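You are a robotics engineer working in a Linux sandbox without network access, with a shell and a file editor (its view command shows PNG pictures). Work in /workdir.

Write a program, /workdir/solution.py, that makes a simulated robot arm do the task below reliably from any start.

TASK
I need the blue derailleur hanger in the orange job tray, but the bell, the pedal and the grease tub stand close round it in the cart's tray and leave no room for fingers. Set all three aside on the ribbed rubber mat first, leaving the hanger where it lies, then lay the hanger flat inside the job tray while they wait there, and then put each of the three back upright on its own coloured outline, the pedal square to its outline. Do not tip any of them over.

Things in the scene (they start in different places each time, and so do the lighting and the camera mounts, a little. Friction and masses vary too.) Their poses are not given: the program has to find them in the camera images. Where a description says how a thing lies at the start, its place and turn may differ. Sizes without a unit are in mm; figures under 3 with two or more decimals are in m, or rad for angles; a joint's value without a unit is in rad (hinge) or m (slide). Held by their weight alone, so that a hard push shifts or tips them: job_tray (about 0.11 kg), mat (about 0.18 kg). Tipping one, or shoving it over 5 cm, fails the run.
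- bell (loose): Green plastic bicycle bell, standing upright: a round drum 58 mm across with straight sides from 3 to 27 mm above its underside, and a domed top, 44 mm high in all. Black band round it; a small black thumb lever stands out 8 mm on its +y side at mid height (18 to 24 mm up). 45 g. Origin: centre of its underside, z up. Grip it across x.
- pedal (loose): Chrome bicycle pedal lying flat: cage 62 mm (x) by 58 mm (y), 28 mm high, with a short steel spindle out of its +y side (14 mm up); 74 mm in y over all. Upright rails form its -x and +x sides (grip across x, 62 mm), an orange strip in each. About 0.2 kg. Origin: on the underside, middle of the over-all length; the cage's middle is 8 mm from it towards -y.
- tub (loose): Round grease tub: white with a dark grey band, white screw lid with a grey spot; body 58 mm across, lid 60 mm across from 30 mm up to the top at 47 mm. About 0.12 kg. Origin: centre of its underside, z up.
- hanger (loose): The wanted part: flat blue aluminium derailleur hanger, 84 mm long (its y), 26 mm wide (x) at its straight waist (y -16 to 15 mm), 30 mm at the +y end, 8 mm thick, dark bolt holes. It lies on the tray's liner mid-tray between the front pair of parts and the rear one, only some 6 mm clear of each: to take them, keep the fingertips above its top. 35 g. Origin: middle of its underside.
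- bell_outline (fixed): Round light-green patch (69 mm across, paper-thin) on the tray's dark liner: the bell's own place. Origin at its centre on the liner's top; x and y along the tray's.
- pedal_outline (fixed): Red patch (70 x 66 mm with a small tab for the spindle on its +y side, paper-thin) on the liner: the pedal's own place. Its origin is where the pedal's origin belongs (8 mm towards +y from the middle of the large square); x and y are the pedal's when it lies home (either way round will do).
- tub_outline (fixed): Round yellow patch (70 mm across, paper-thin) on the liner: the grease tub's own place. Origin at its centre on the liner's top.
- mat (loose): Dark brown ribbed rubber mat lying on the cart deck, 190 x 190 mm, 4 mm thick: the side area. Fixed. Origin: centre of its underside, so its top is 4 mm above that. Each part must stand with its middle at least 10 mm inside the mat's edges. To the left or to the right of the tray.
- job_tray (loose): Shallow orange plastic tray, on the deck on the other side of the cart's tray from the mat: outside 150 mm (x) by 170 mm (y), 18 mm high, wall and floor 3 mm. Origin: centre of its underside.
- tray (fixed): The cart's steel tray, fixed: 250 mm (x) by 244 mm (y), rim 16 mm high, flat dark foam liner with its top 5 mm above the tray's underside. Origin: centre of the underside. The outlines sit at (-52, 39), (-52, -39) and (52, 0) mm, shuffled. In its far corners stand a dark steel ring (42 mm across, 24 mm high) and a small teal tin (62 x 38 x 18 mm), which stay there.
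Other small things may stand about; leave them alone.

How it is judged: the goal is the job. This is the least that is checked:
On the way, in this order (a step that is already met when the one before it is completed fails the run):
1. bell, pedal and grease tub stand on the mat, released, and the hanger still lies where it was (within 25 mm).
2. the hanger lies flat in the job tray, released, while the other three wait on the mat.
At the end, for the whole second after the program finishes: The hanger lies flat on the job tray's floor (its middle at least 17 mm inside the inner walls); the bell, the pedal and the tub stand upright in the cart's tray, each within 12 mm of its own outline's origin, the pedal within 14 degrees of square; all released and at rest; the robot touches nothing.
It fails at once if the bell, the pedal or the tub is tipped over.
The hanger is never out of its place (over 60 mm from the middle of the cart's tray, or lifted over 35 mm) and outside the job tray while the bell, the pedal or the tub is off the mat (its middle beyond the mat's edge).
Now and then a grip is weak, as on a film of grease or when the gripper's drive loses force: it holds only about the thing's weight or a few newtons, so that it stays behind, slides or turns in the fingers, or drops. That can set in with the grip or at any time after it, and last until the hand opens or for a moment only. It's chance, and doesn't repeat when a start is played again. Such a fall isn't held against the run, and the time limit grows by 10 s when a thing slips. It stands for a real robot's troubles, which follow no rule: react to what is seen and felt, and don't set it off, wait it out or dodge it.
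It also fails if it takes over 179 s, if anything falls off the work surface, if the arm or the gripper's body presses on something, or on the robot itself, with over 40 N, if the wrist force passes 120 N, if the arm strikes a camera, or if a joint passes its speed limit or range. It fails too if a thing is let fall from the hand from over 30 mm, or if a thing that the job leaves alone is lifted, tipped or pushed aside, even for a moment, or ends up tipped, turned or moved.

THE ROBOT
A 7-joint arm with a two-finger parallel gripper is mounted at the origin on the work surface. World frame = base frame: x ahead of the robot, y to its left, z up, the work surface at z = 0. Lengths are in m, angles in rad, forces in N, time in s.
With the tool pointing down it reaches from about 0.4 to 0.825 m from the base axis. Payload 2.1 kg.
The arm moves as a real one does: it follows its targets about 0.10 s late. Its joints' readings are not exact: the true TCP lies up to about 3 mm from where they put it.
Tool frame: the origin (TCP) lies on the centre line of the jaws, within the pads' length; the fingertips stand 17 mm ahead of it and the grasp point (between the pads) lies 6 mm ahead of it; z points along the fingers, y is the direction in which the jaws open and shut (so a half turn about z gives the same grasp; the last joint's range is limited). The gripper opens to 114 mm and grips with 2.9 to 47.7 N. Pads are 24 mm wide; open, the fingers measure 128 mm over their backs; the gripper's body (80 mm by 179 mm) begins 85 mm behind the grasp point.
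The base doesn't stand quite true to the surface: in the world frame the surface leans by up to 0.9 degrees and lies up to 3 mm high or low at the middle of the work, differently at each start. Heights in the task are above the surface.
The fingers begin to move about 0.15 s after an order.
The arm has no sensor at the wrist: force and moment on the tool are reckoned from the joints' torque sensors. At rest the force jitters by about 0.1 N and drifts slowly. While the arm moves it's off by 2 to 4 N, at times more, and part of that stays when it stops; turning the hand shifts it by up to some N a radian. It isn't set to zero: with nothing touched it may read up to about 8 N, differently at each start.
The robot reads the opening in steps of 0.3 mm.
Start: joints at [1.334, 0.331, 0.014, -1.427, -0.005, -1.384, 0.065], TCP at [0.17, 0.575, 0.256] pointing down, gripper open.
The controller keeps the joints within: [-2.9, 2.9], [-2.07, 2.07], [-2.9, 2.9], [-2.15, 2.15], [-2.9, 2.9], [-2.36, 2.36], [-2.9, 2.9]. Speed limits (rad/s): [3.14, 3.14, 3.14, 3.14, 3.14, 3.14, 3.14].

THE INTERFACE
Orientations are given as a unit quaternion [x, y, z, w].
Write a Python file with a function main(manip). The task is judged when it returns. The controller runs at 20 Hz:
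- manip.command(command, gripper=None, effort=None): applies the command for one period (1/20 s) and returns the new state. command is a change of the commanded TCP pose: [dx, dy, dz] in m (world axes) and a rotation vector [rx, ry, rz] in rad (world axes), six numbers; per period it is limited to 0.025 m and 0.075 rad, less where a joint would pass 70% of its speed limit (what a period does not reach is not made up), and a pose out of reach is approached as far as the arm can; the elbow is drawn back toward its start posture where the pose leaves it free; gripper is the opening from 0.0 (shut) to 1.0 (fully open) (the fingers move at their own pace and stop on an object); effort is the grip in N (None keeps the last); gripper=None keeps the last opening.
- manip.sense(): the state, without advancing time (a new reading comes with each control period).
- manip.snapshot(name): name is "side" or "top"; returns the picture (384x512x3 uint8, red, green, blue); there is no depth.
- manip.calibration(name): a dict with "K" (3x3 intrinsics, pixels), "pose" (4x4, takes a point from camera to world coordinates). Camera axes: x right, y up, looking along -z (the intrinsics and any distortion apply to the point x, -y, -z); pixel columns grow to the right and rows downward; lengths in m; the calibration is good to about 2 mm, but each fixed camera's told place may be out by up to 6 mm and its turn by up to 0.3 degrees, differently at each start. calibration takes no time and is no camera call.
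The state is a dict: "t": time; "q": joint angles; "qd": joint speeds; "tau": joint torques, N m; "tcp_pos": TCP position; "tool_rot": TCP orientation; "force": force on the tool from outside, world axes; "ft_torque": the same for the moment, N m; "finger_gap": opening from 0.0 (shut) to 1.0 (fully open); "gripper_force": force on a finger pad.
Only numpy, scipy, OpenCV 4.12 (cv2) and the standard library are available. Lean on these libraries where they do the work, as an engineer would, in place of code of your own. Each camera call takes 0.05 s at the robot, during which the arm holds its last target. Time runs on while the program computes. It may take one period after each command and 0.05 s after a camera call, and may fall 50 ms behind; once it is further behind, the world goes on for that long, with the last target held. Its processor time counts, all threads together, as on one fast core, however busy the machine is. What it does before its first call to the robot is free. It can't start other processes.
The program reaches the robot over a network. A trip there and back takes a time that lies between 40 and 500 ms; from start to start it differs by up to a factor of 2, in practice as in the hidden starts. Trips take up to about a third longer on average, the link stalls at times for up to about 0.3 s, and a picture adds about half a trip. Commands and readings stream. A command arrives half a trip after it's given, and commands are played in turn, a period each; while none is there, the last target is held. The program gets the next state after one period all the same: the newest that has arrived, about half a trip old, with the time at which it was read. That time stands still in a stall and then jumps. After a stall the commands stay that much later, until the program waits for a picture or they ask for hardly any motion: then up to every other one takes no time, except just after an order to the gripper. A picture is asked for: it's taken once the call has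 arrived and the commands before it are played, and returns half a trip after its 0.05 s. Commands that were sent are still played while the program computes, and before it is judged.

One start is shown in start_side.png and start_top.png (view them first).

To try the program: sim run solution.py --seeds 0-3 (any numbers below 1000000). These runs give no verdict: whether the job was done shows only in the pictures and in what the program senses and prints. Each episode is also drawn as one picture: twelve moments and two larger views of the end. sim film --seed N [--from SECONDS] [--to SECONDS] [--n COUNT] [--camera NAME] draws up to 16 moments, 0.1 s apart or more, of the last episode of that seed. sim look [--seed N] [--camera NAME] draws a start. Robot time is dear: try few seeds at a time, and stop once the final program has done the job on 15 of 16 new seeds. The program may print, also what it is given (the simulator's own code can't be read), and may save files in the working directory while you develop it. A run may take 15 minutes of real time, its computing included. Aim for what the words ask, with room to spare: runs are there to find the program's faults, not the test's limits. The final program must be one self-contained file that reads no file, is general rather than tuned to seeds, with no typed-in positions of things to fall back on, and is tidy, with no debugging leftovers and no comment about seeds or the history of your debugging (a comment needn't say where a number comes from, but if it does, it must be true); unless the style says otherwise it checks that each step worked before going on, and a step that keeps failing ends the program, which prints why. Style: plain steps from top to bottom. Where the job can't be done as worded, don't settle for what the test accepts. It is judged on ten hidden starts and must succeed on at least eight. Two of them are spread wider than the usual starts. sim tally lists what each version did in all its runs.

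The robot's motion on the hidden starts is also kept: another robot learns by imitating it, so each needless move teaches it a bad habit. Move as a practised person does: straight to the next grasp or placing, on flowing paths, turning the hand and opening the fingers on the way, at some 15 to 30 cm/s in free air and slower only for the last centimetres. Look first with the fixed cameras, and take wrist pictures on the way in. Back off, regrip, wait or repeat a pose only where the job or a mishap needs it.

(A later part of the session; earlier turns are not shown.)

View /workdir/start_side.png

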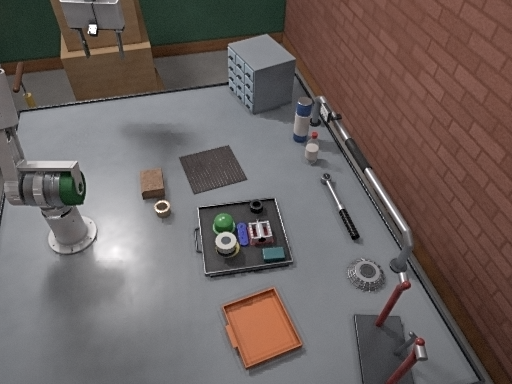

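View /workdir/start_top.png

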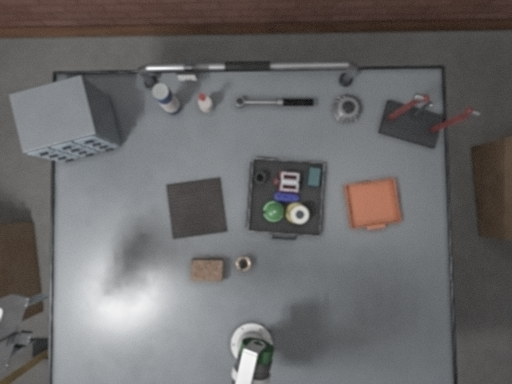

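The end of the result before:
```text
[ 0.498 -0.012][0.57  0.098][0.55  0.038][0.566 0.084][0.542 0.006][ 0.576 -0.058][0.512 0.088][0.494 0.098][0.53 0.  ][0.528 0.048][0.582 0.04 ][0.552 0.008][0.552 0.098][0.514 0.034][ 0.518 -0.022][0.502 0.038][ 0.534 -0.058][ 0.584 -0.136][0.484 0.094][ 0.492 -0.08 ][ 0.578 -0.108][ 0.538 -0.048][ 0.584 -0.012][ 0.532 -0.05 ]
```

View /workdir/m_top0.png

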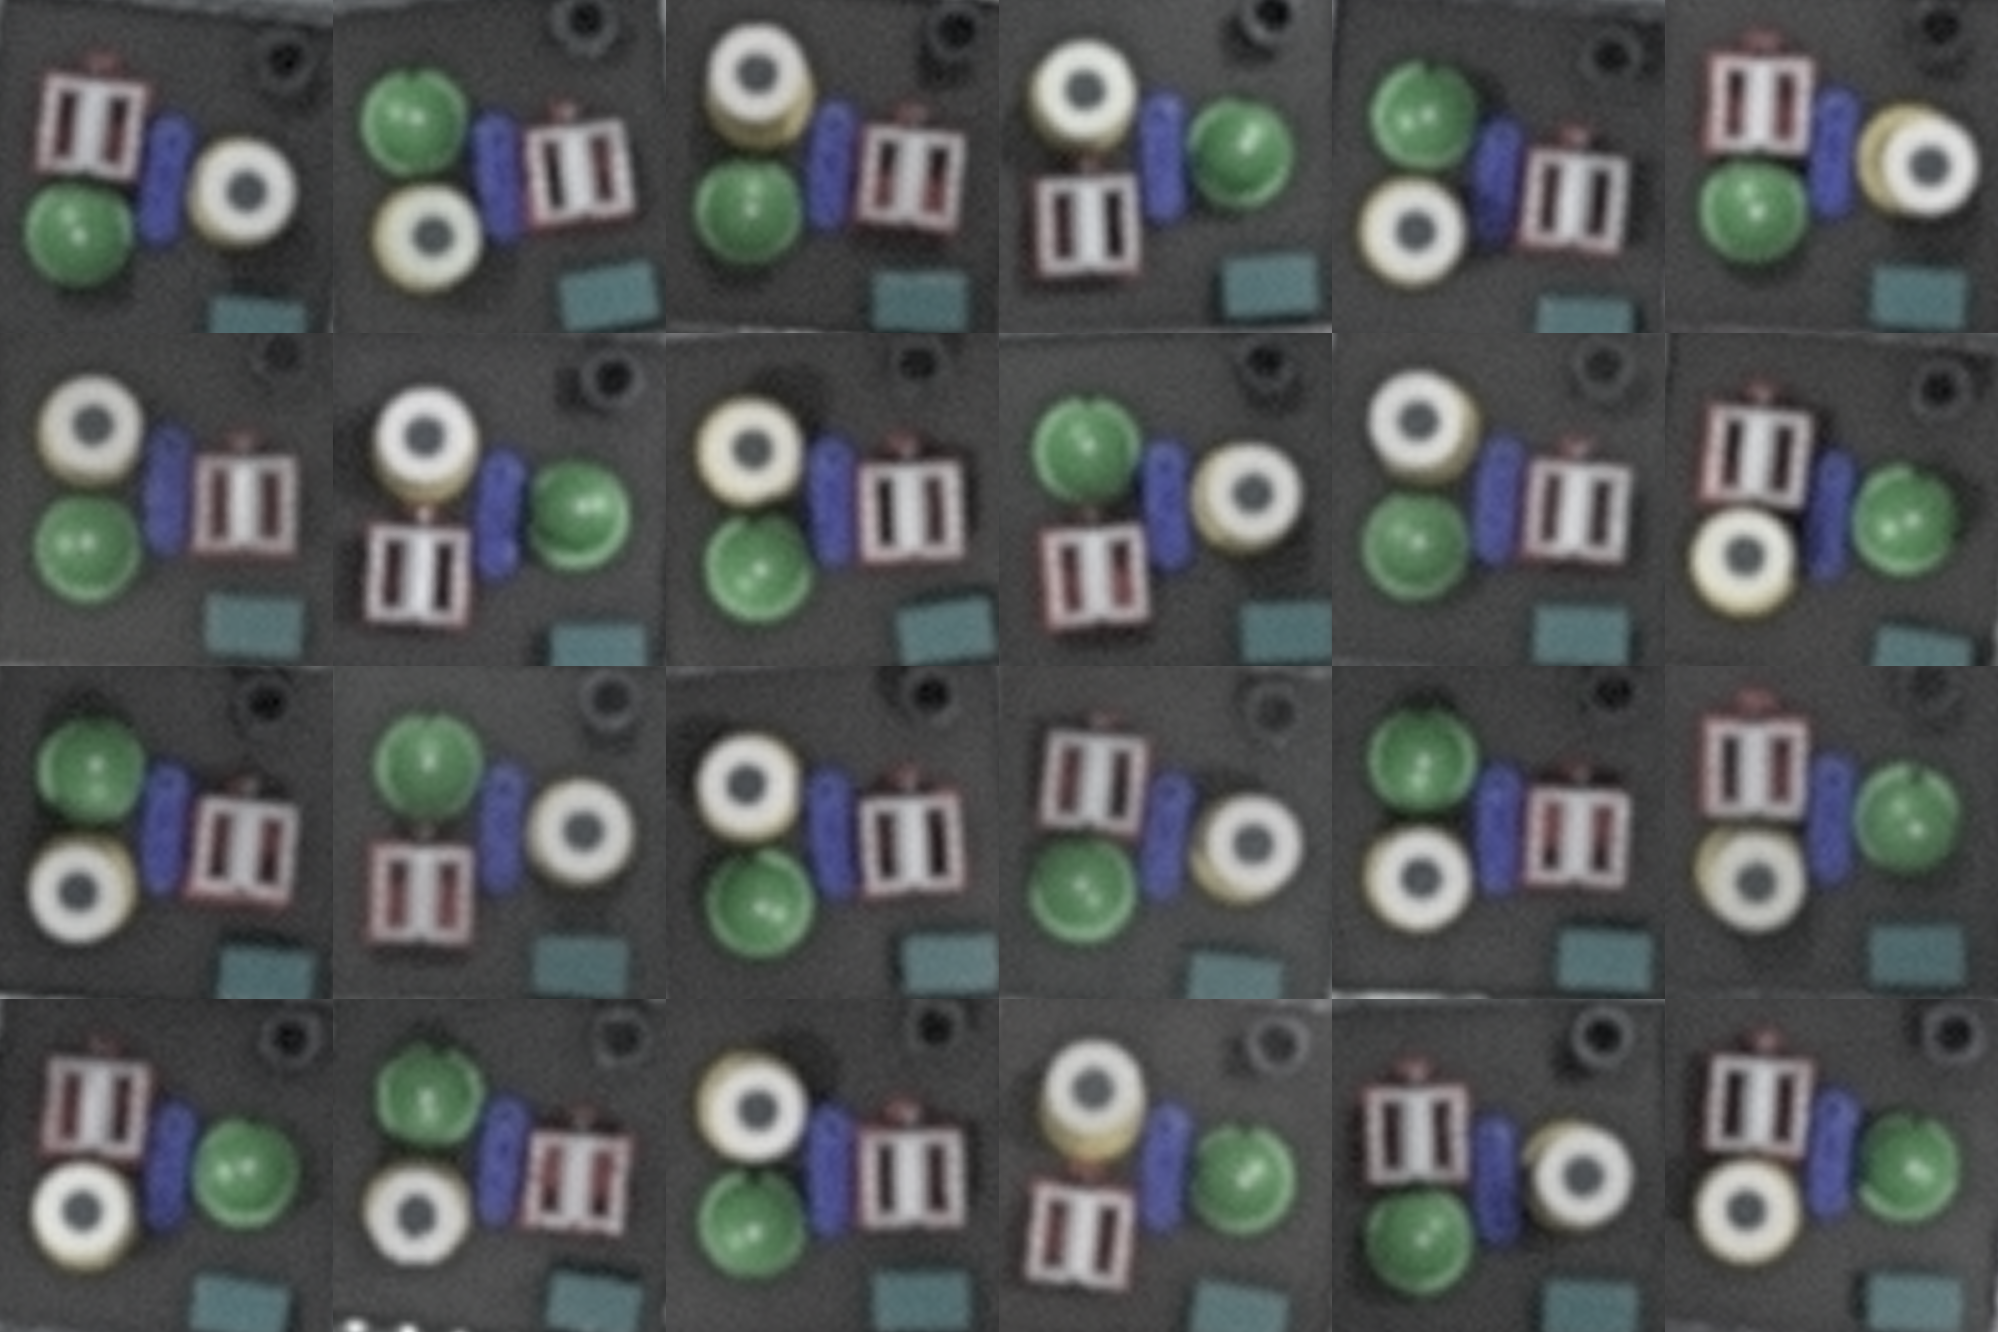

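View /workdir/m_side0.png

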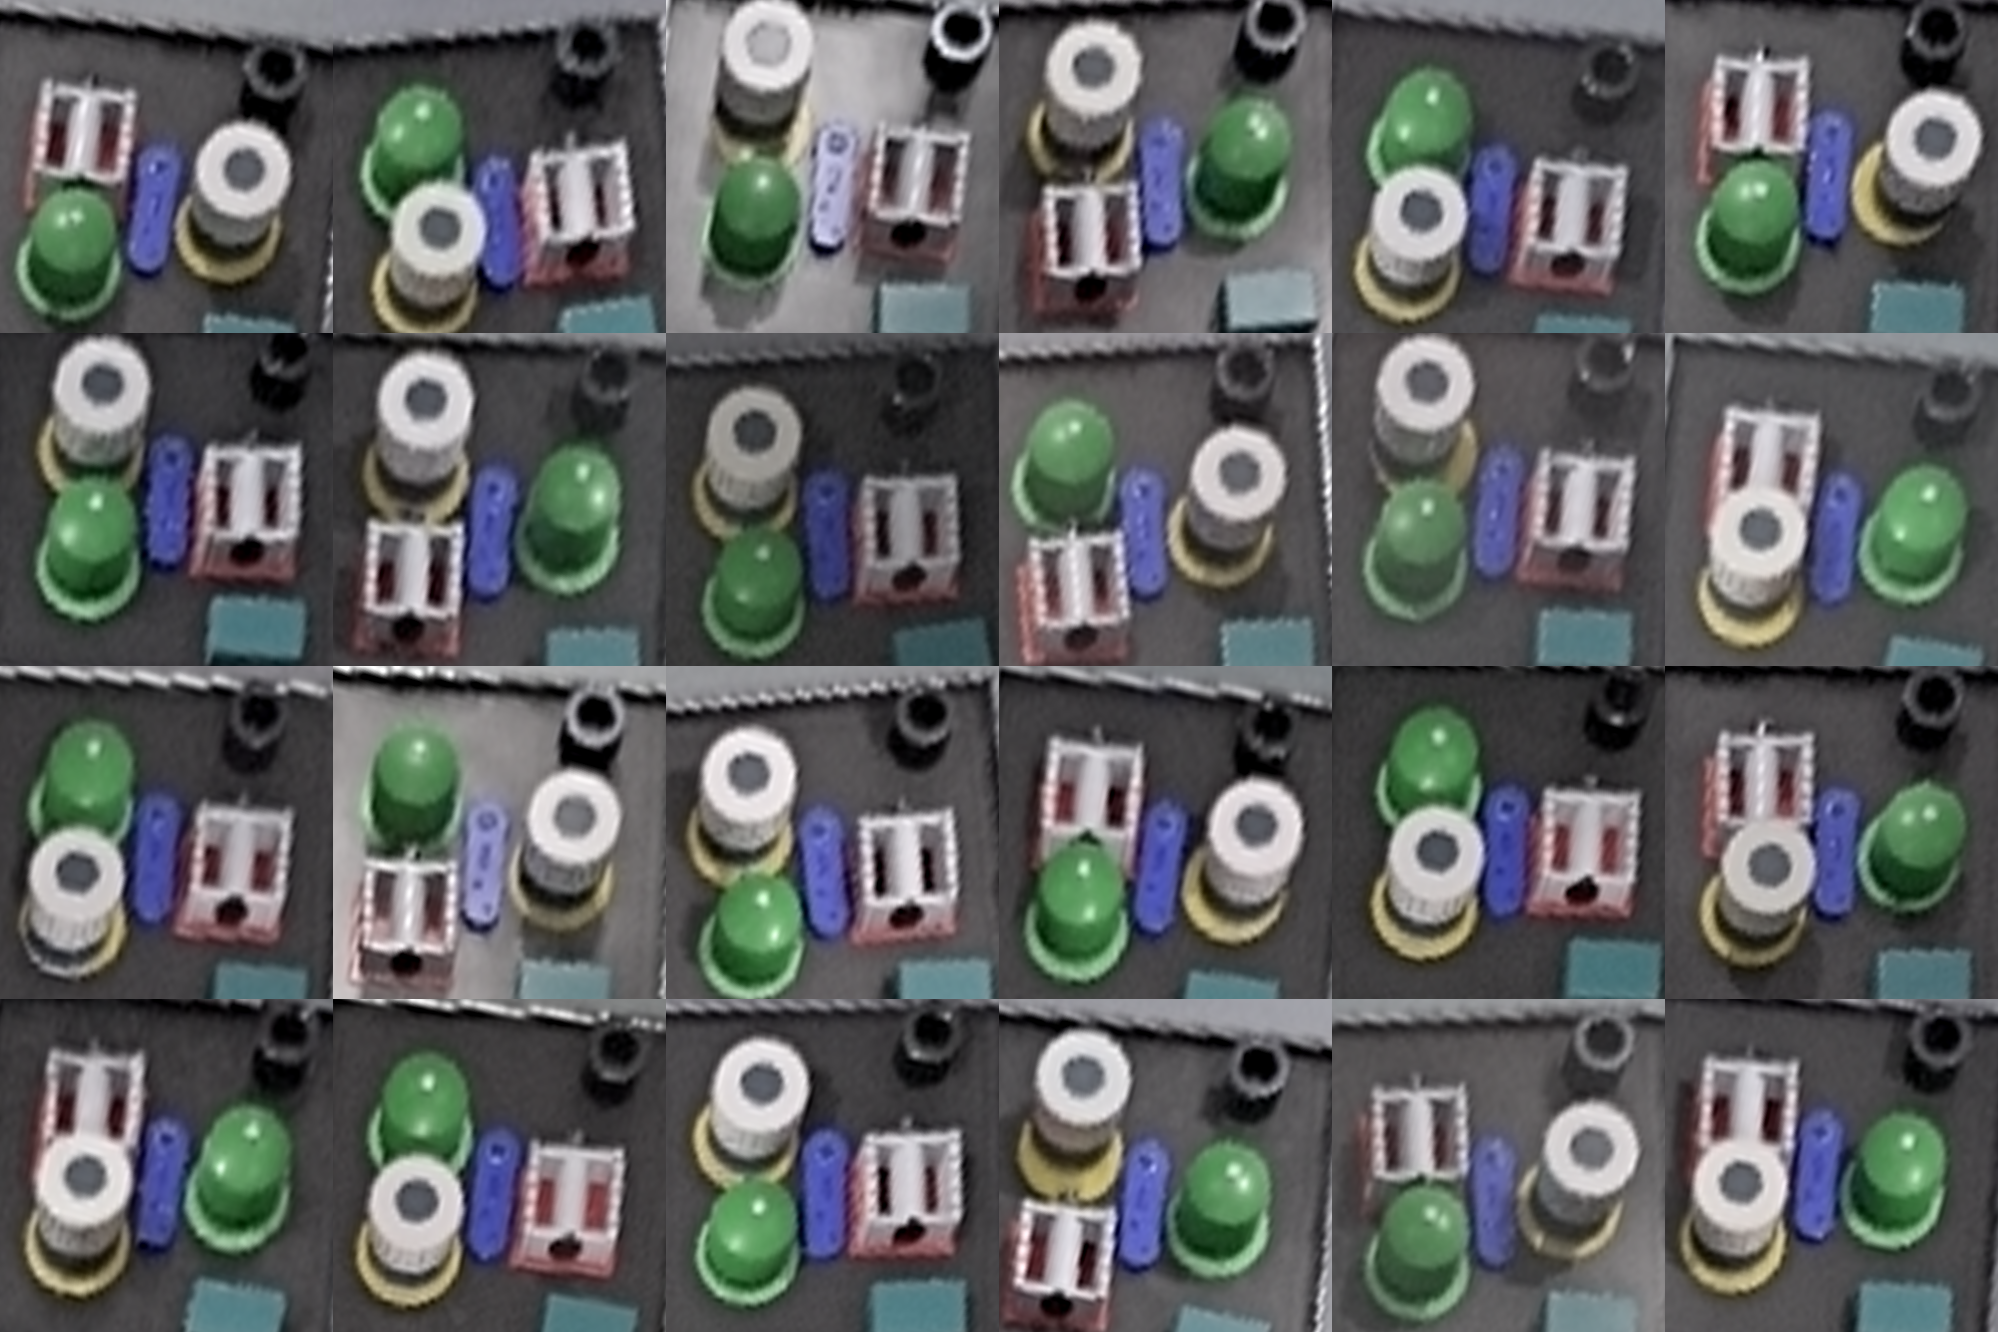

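```bash
cd /workdir; cat > v2.py <<'E'
exec(open('v.py').read().split("o={")[0])
import numpy as np
rows=[]
for k in (0,2,3,7,8,13,14,21):
    d=D[k];r=rect(d,'top',(.6,0),.3,.013,.002).astype(float)
    b=cv2.GaussianBlur(r[...,1]-r[...,[0,2]].max(2),(0,0),5);v,u=np.unravel_index(b.argmax(),b.shape)
    c=(.3+u*.002,.3-v*.002);col=[]
    for n in('top','side'):
        im=rect(d,n,c,.06,.02,.0005);f=im.astype(np.float32)
        g=(f[...,1]-(f[...,0]+f[...,2])/2)/(f[...,1]+5)
        col+=[im[...,::-1],cv2.applyColorMap(np.clip(g*400,0,255).astype(np.uint8),cv2.COLORMAP_JET)]
    rows.append(np.vstack(col))
cv2.imwrite('m.png',np.hstack(rows))
E
python3 v2.py
```

View /workdir/m.png

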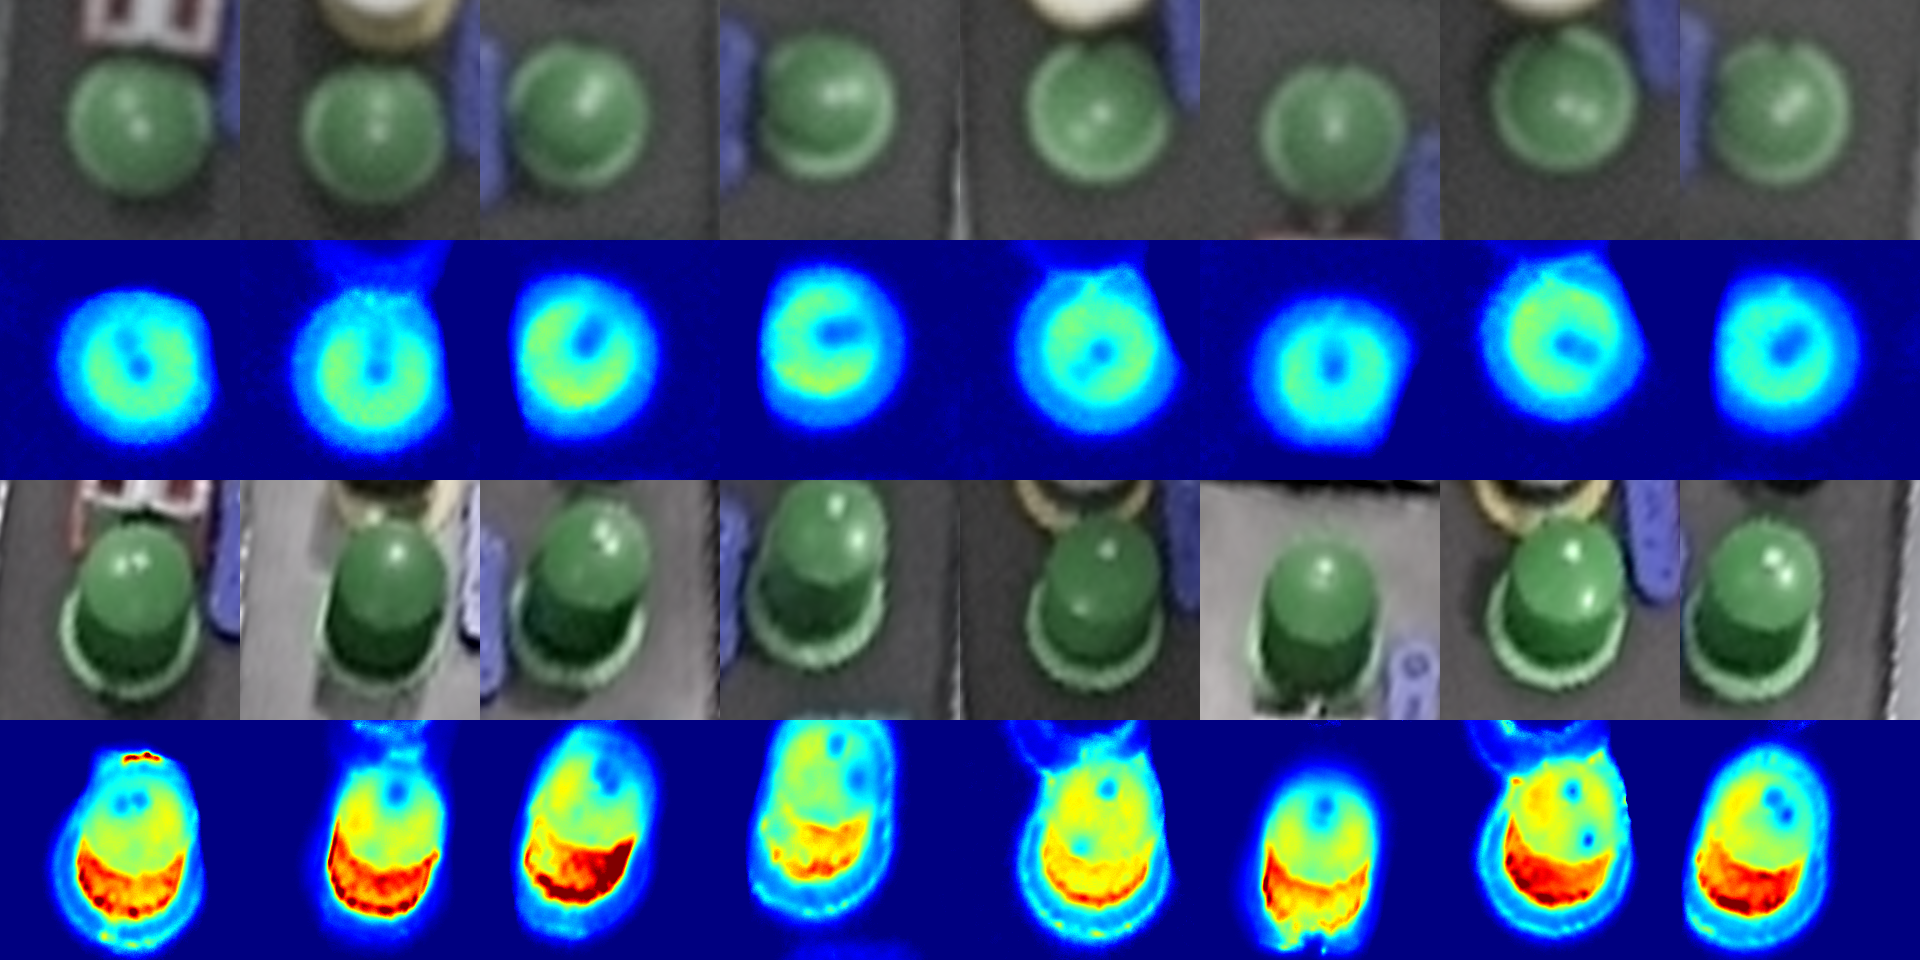

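```bash
cd /workdir; cat > percep.py <<'E'
from dataclasses import dataclass, replace

import cv2
import numpy as np

cv2.setNumThreads(1)
MM = 0.001
DEG = np.pi / 180

def turn(yaw):
    c, s = np.cos(yaw), np.sin(yaw)
    return np.array([[c, -s], [s, c]])

@dataclass
class Pose:
    xy: np.ndarray
    yaw: float = 0.0
    score: float = 1.0
    level: float = 0.0

def box(x, y, size_x, size_y):
    """Signed distance from a rectangle's edge, negative inside."""
    return np.maximum(abs(x) - size_x / 2, abs(y) - size_y / 2)

def plain(distance, inner, outer):
    return distance < 0, (distance > -inner) & (distance < outer)

def tub_pattern(x, y):
    r = np.hypot(x, y)
    return (r > 12) & (r < 30), r < 33

def pedal_pattern(x, y):
    cage = box(x, y, 62, 58)
    return (cage < 0) & (box(abs(x) - 15.5, y, 12, 44) > 0), cage < 5

def hanger_pattern(x, y):
    return plain(np.hypot(x, np.maximum(abs(y) - 28, 0)) - 14, 14, 8)

def darkness(r, g, b): return -np.log(r + g + b + 30)
def green(r, g, b): return (g - (r + b) / 2) / (g + 5)
LOOKS = {
 'tray': (darkness, lambda x, y: plain(box(x, y, 250, 244), 16, 16), 200, 4),
 'mat': (darkness, lambda x, y: plain(box(x, y, 190, 190), 14, 14), 156, 4),
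 'job_tray': (lambda r, g, b: (r - b) / (r + 20), lambda x, y: plain(box(x, y, 150, 170), 30, 20), 144, 4),
 'tub': (lambda r, g, b: b, tub_pattern, 36, 2),
 'pedal': (lambda r, g, b: g, pedal_pattern, 50, 2),
 'bell': (green, lambda x, y: plain(np.hypot(x, y) - 29, 16, 9), 40, 2),
 'hanger': (lambda r, g, b: (b - np.maximum(r, g)) / (b + 20), hanger_pattern, 52, 2),
}

def peak(left, mid, right):
    curve = left - 2 * mid + right
    return np.clip(0.5 * (left - right) / curve, -0.5, 0.5) if curve < 0 else 0.0

class View:
    def __init__(self, picture, cal, shift=(0,0)):
        self.picture = picture.astype(np.float32)
        self.project = cal['K'] @ np.diag([1, -1, -1]) @ np.linalg.inv(cal['pose'])[:3]
        self.shift = np.array(shift)

    def plan(self, centre, z, cells, step):
        x0, y0 = centre - self.shift - cells * step
        warp = self.project @ np.array([[step, 0, x0], [0, step, y0], [0, 0, z], [0, 0, 1]])
        return cv2.warpPerspective(self.picture, warp, (2 * cells + 1,) * 2, flags=cv2.INTER_LINEAR | cv2.WARP_INVERSE_MAP, borderMode=cv2.BORDER_REPLICATE)

    def find(self, name, near, z, reach, yaws=(0.0,)):
        colour, pattern, half, cell = LOOKS[name]
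        half, far, step = half // cell, int(reach / MM / cell) + 1, cell * MM
        plan = colour(*cv2.split(self.plan(near, z, half + far, step)))
        grid = np.mgrid[-half:half + 1, -half:half + 1][::-1] * float(cell)
        fine = np.mgrid[-3*half-1:3*half + 2, -3*half-1:3*half + 2][::-1] * cell/3
        scores = []
        for yaw in yaws:
            shape, mask = (cv2.resize(np.float32(a), None, fx=1/3, fy=1/3, interpolation=cv2.INTER_AREA) for a in pattern(*np.tensordot(turn(-yaw), fine, 1)))
            shape = cv2.GaussianBlur(shape, (0, 0), 2.5 / cell)
            scores.append(cv2.matchTemplate(plan, shape, cv2.TM_CCOEFF_NORMED, mask=np.float32(mask > .5)))
        scores = np.nan_to_num(np.array(scores), posinf=0, neginf=0)
        k, v, u = np.unravel_index(scores.argmax(), scores.shape)
        s = np.pad(scores, 1, mode='reflect') if len(yaws)>1 else np.pad(scores,1,mode='edge')
        du, dv = peak(*s[k + 1, v + 1, u:u + 3]), peak(*s[k + 1, v:v + 3, u + 1])
        dk = peak(*s[k:k + 3].max(axis=(1,2)))
        yaw = np.interp(k + dk, range(len(yaws)), yaws)
        return Pose(near + (np.array([u + du, v + dv]) - far) * step, yaw, scores.max())
E
cat > t1.py <<'E'
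from percep import *
import pickle,glob,time
np.set_printoptions(precision=1,suppress=True,floatmode='fixed',sign=' ')
D=[pickle.load(open(f,'rb')) for f in sorted(glob.glob('data/s*.pkl'))]
R=[];ims=[]
for i,d in enumerate(D):
    t0=time.process_time()
    T,S=View(d['top'],d['top_cal']),View(d['side'],d['side_cal'])
    tray=T.find('tray',np.array([.6,0]),.01,.25,np.arange(-42,43,6)*DEG)
    tray=T.find('tray',tray.xy,.01,.012,tray.yaw+np.arange(-4,5,2)*DEG)
    t1=time.process_time()
    job=T.find('job_tray',tray.xy,.012,.42,np.arange(-42,43,6)*DEG)
    mat=T.find('mat',2*tray.xy-job.xy,.004,.16,np.arange(-42,43,6)*DEG)
    t2=time.process_time()
    s=f'{i:2d} tray {tray.score:.2f} {tray.yaw/DEG:5.1f} job {job.score:.2f} mat {mat.score:.2f} {np.round((mat.xy-2*tray.xy+job.xy)*1e3)}'
    r=[]
    for n,z in(('tub',.052),('pedal',.033),('hanger',.013),('bell',.025)):
        yaws=tray.yaw+np.arange(-15,16,3)*DEG if n in('pedal','hanger') else (0,)
        a=T.find(n,tray.xy,z,.09,yaws);b=S.find(n,a.xy,z,.025,yaws)
        s+=f' |{n[0]} {a.score:.2f} {b.score:.2f} {turn(-tray.yaw)@(a.xy-tray.xy)*1e3} d{(b.xy-a.xy)*1e3}'+(f' {(a.yaw-tray.yaw)/DEG:4.1f} {(b.yaw-tray.yaw)/DEG:4.1f}' if len(yaws)>1 else '');r.append((b.xy-a.xy)*1e3)
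    print(s,f'{t1-t0:.2f} {t2-t1:.2f} {time.process_time()-t2:.2f}');R.append(r)
    im=d['top'].copy()
    for p,sz,z in((tray,(250,244),.01),(job,(150,170),.012),(mat,(190,190),.004)):
        c=np.array([[1,1],[1,-1],[-1,-1],[-1,1]])*sz*MM/2@turn(p.yaw).T+p.xy
        u=np.c_[c,[z]*4,[1]*4]@T.project.T;cv2.polylines(im,[np.int32(u[:,:2]/u[:,2:]*16)],True,(0,255,0),1,cv2.LINE_AA,4)
    ims.append(im[110:270,100:420])
R=np.array(R);m=np.median(R[:,:3],1);print(m.mean(0),m.std(0),(R-m[:,None]).mean(0),(R-m[:,None]).std(0))
cv2.imwrite('m.png',cv2.resize(np.vstack([np.hstack(ims[i:i+4]) for i in range(0,24,4)])[...,::-1],None,fx=1.5,fy=1.5))
E
python3 t1.py
```

View /workdir/m.png

```text
 0 tray 0.85  -7.0 job 0.91 mat 0.94 [-78.0  21.0] |t 0.93 0.93 [ 50.3   2.8] d[-4.7 -2.5] |p 0.89 0.85 [-54.8  32.8] d[-4.8 -4.3] -0.2 -0.2 |h 0.89 0.82 [-2.0  3.6] d[-6.2 -9.5]  0.4  1.9 |b 0.90 0.82 [-54.4 -39.8] d[ -5.0 -13.4] 0.34 0.36 0.25
 1 tray 0.76   6.1 job 0.93 mat 0.93 [-69.0 -42.0] |t 0.93 0.89 [-52.1 -38.3] d[  3.0 -11.7] |p 0.93 0.83 [49.5 -5.6] d[  0.7 -14.8]  0.6 -1.3 |h 0.89 0.85 [-1.9 -1.4] d[  3.9 -22.8] -1.9 -5.3 |b 0.89 0.56 [-54.8  39.4] d[ -2.3 -14.1] 0.32 0.60 0.39
 2 tray 0.75  -5.7 job 0.93 mat 0.83 [-56.0  24.0] |t 0.94 0.76 [-58.3  47.7] d[ 4.7  2.8] |p 0.90 0.73 [50.5 -7.4] d[ 4.1  0.9] -0.6 -1.3 |h 0.90 0.82 [-1.5 -5.6] d[ 2.2 -4.4]  0.1  1.6 |b 0.88 0.83 [-54.6 -41.6] d[ 3.2 -7.0] 0.36 0.58 0.30
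 3 tray 0.64   2.0 job 0.90 mat 0.96 [-7.0 47.0] |t 0.95 0.94 [-53.1  43.5] d[ 2.5 -2.4] |p 0.90 0.88 [-53.0 -42.7] d[ 1.6 -3.6]  0.6  0.2 |h 0.90 0.86 [-1.4  0.1] d[ 1.6 -5.5]  0.1 -1.5 |b 0.85 0.77 [ 51.2   2.2] d[ -2.3 -11.9] 0.30 0.45 0.28
 4 tray 0.75  -5.9 job 0.93 mat 0.93 [-131.0  -15.0] |t 0.93 0.88 [-53.6 -38.8] d[ 0.7 -3.3] |p 0.91 0.88 [49.4 -7.8] d[-0.7 -5.2] -0.2 -1.2 |h 0.91 0.86 [-2.2  2.8] d[-1.8 -3.4] -2.0 -0.2 |b 0.90 0.73 [-55.0  39.2] d[ 1.8  1.2] 0.32 0.54 0.34
 5 tray 0.79  -3.3 job 0.94 mat 0.93 [-89.0 -33.0] |t 0.96 0.93 [ 55.8   1.2] d[ 0.1  1.5] |p 0.92 0.84 [-54.8  34.8] d[-1.3 -0.7]  1.1 -0.2 |h 0.87 0.83 [-3.8  4.2] d[-1.1 -6.4]  2.1  3.9 |b 0.89 0.83 [-55.0 -37.2] d[ -1.8 -10.6] 0.30 0.45 0.29
 6 tray 0.73  -2.0 job 0.93 mat 0.95 [-25.0 -10.0] |t 0.94 0.92 [-52.7  36.0] d[  3.7  10.2] |p 0.86 0.85 [49.6 -9.6] d[ 2.7  7.0]  1.1 -0.8 |h 0.92 0.84 [-0.8  1.2] d[ 1.7  0.1] -0.1  0.3 |b 0.91 0.72 [-54.0 -40.5] d[ 2.5 -2.6] 0.29 0.38 0.23
 7 tray 0.70  -3.6 job 0.93 mat 0.91 [-123.0  -28.0] |t 0.95 0.90 [-53.5  40.7] d[-2.5  6.5] |p 0.89 0.85 [-52.3 -47.9] d[-3.4  3.4]  0.2  0.2 |h 0.90 0.84 [-1.2 -3.6] d[-3.9 -0.1] -1.4 -3.0 |b 0.84 0.75 [ 51.9   0.8] d[-5.6 -8.2] 0.22 0.39 0.25
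 8 tray 0.75   4.2 job 0.92 mat 0.95 [-45.0 -29.0] |t 0.92 0.86 [-54.8  39.4] d[-0.4 -4.9] |p 0.92 0.86 [47.1 -8.1] d[-1.8 -7.2] -1.6 -3.3 |h 0.90 0.85 [-3.2  5.5] d[ -0.3 -12.1] -2.1 -1.1 |b 0.90 0.82 [-56.2 -37.5] d[ -1.5 -15.2] 0.24 0.40 0.34
 9 tray 0.76   3.9 job 0.93 mat 0.96 [-91.0  27.0] |t 0.95 0.93 [ 51.9   4.1] d[-12.1  -3.0] |p 0.92 0.88 [-52.8 -42.1] d[-12.0  -3.6]  0.4  0.5 |h 0.87 0.88 [-2.9 -1.5] d[-12.1  -4.1]  0.8  0.5 |b 0.92 0.73 [-54.2  41.8] d[-13.1 -10.7] 0.30 0.43 0.33
10 tray 0.76  -4.0 job 0.92 mat 0.95 [-134.0   26.0] |t 0.96 0.92 [-60.8  44.6] d[ 2.4  8.7] |p 0.91 0.88 [48.4 -4.8] d[ 2.8  5.3] -1.2 -2.8 |h 0.90 0.89 [-1.7 -2.1] d[ 1.9  6.6] -0.9 -2.7 |b 0.90 0.63 [-55.8 -35.1] d[ 0.4 -4.5] 0.29 0.49 0.36
11 tray 0.77  -6.3 job 0.93 mat 0.93 [-59.0 -15.0] |t 0.93 0.82 [-57.0 -36.9] d[ 7.5  1.3] |p 0.91 0.76 [-55.1  30.4] d[ 6.5 -1.4]  0.3 -0.2 |h 0.90 0.86 [-2.8 -0.5] d[ 6.7 -4.6] -0.3  2.8 |b 0.91 0.78 [50.4 -0.9] d[ 4.6 -8.8] 0.24 0.50 0.36
12 tray 0.76  -5.2 job 0.93 mat 0.96 [-49.0 -49.0] |t 0.94 0.84 [-56.9 -48.6] d[-3.2 -3.4] |p 0.90 0.76 [50.8 -8.8] d[-3.2 -4.4] -1.1 -0.8 |h 0.88 0.83 [-1.1  5.3] d[-5.6 -4.8] -1.9 -1.8 |b 0.87 0.72 [-55.5  36.6] d[-3.4 -5.1] 0.37 0.52 0.32
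13 tray 0.80  -3.3 job 0.93 mat 0.69 [-85.0 -35.0] |t 0.95 0.92 [ 50.4   1.1] d[-9.0 -7.2] |p 0.90 0.76 [-51.9 -45.3] d[-8.2 -7.8]  1.7  2.1 |h 0.92 0.89 [-1.7 -1.1] d[-9.6 -8.7] -0.6 -0.3 |b 0.93 0.80 [-53.9  39.8] d[ -9.3 -16.5] 0.29 0.51 0.36
14 tray 0.73   5.6 job 0.93 mat 0.92 [-128.0   27.0] |t 0.94 0.92 [-52.4  41.4] d[-2.2 -9.5] |p 0.88 0.82 [51.9 -7.8] d[ -3.1 -10.7] -2.4 -3.3 |h 0.91 0.82 [ 0.9  4.9] d[ -1.5 -12.5] -0.6  0.3 |b 0.90 0.72 [-53.4 -37.0] d[ -2.8 -21.0] 0.36 0.52 0.43
15 tray 0.71  -6.3 job 0.92 mat 0.92 [-105.0  -32.0] |t 0.95 0.90 [56.7 -0.5] d[-1.5 -4.4] |p 0.89 0.84 [-50.5  31.1] d[-1.6 -6.3]  0.5  0.4 |h 0.91 0.81 [ 0.7  4.4] d[ -3.7 -15.5] -2.5  0.6 |b 0.94 0.77 [-52.2 -39.9] d[ -2.3 -13.8] 0.30 0.53 0.33
16 tray 0.75  -2.1 job 0.89 mat 0.94 [-151.0   25.0] |t 0.93 0.86 [-53.6 -37.7] d[ 8.1  1.9] |p 0.90 0.80 [49.5 -7.6] d[ 7.3 -0.1] -1.7 -2.8 |h 0.91 0.86 [-1.8 -4.8] d[ 6.2 -3.6] -1.5  2.0 |b 0.86 0.60 [-55.0  39.5] d[ 5.9  2.3] 0.29 0.53 0.39
17 tray 0.87  -2.2 job 0.94 mat 0.94 [-127.0   21.0] |t 0.94 0.86 [-53.1 -37.9] d[ 6.1 -5.7] |p 0.91 0.75 [-54.9  33.8] d[ 4.8 -7.1]  1.0  1.5 |h 0.91 0.86 [-2.4  0.5] d[  5.7 -11.6]  1.0  2.1 |b 0.92 0.78 [ 50.4   2.2] d[  1.7 -18.6] 0.30 0.47 0.30
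18 tray 0.68  -5.6 job 0.93 mat 0.92 [-79.0 -40.0] |t 0.95 0.87 [-51.2 -40.7] d[-1.2  5.6] |p 0.89 0.73 [-49.4  30.0] d[-2.1  5.1]  0.3  0.1 |h 0.91 0.83 [ 2.1 -1.4] d[-3.5 -1.9] -1.8  3.7 |b 0.89 0.71 [55.6 -1.2] d[-4.8 -6.5] 0.29 0.42 0.26
19 tray 0.68  -5.6 job 0.88 mat 0.96 [-78.0 -37.0] |t 0.96 0.86 [-52.6 -39.2] d[-2.7 -6.4] |p 0.88 0.80 [50.1 -8.0] d[-2.6 -7.4]  0.6 -0.4 |h 0.91 0.84 [-0.5  2.6] d[ -3.9 -10.3] -4.1 -2.4 |b 0.89 0.65 [-53.4  38.6] d[-2.8 -4.6] 0.27 0.41 0.27
20 tray 0.78   1.0 job 0.92 mat 0.97 [-64.0  14.0] |t 0.92 0.89 [-53.9  40.1] d[-0.1  0.5] |p 0.87 0.83 [48.7 -7.6] d[-1.4 -0.1]  0.3 -0.9 |h 0.89 0.83 [-3.6 -1.8] d[-1.4 -7.4]  0.3  0.2 |b 0.88 0.78 [-57.2 -37.2] d[-2.3 -9.9] 0.34 0.57 0.32
21 tray 0.76  -5.4 job 0.91 mat 0.96 [-139.0   11.0] |t 0.93 0.94 [-52.2  53.4] d[-10.0  -8.4] |p 0.89 0.86 [-51.6 -44.2] d[-11.0  -9.1] -1.2 -1.4 |h 0.91 0.85 [ 0.1  3.7] d[-12.3 -11.9] -1.2 -3.5 |b 0.90 0.77 [ 53.3   2.8] d[-16.4 -20.5] 0.41 0.54 0.28
22 tray 0.76   2.4 job 0.93 mat 0.94 [-24.0  38.0] |t 0.95 0.94 [ 52.9   1.7] d[ 2.1  1.7] |p 0.92 0.87 [-52.4  33.8] d[ 1.3  0.1] -0.8 -1.5 |h 0.92 0.88 [ 0.4  1.1] d[ 0.2 -1.4]  2.3  1.5 |b 0.91 0.83 [-54.7 -36.9] d[ 0.5 -7.5] 0.29 0.47 0.31
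23 tray 0.66  -4.6 job 0.92 mat 0.97 [-113.0    3.0] |t 0.95 0.87 [-55.1 -36.8] d[-6.3  2.3] |p 0.89 0.72 [-52.3  32.3] d[-7.1 -0.7] -0.1  0.9 |h 0.91 0.82 [-0.8  5.1] d[-8.0 -1.6] -1.4  0.9 |b 0.90 0.73 [51.9 -0.5] d[-10.0  -9.1] 0.30 0.48 0.27
[-1.2 -2.9] [ 5.0  5.3] [[ 0.5  1.7]
 [-0.2 -0.1]
 [-0.7 -3.7]
 [-1.5 -7.0]] [[ 0.5  0.9]
 [ 0.6  0.4]
 [ 0.8  2.7]
 [ 1.8  4.9]]
```

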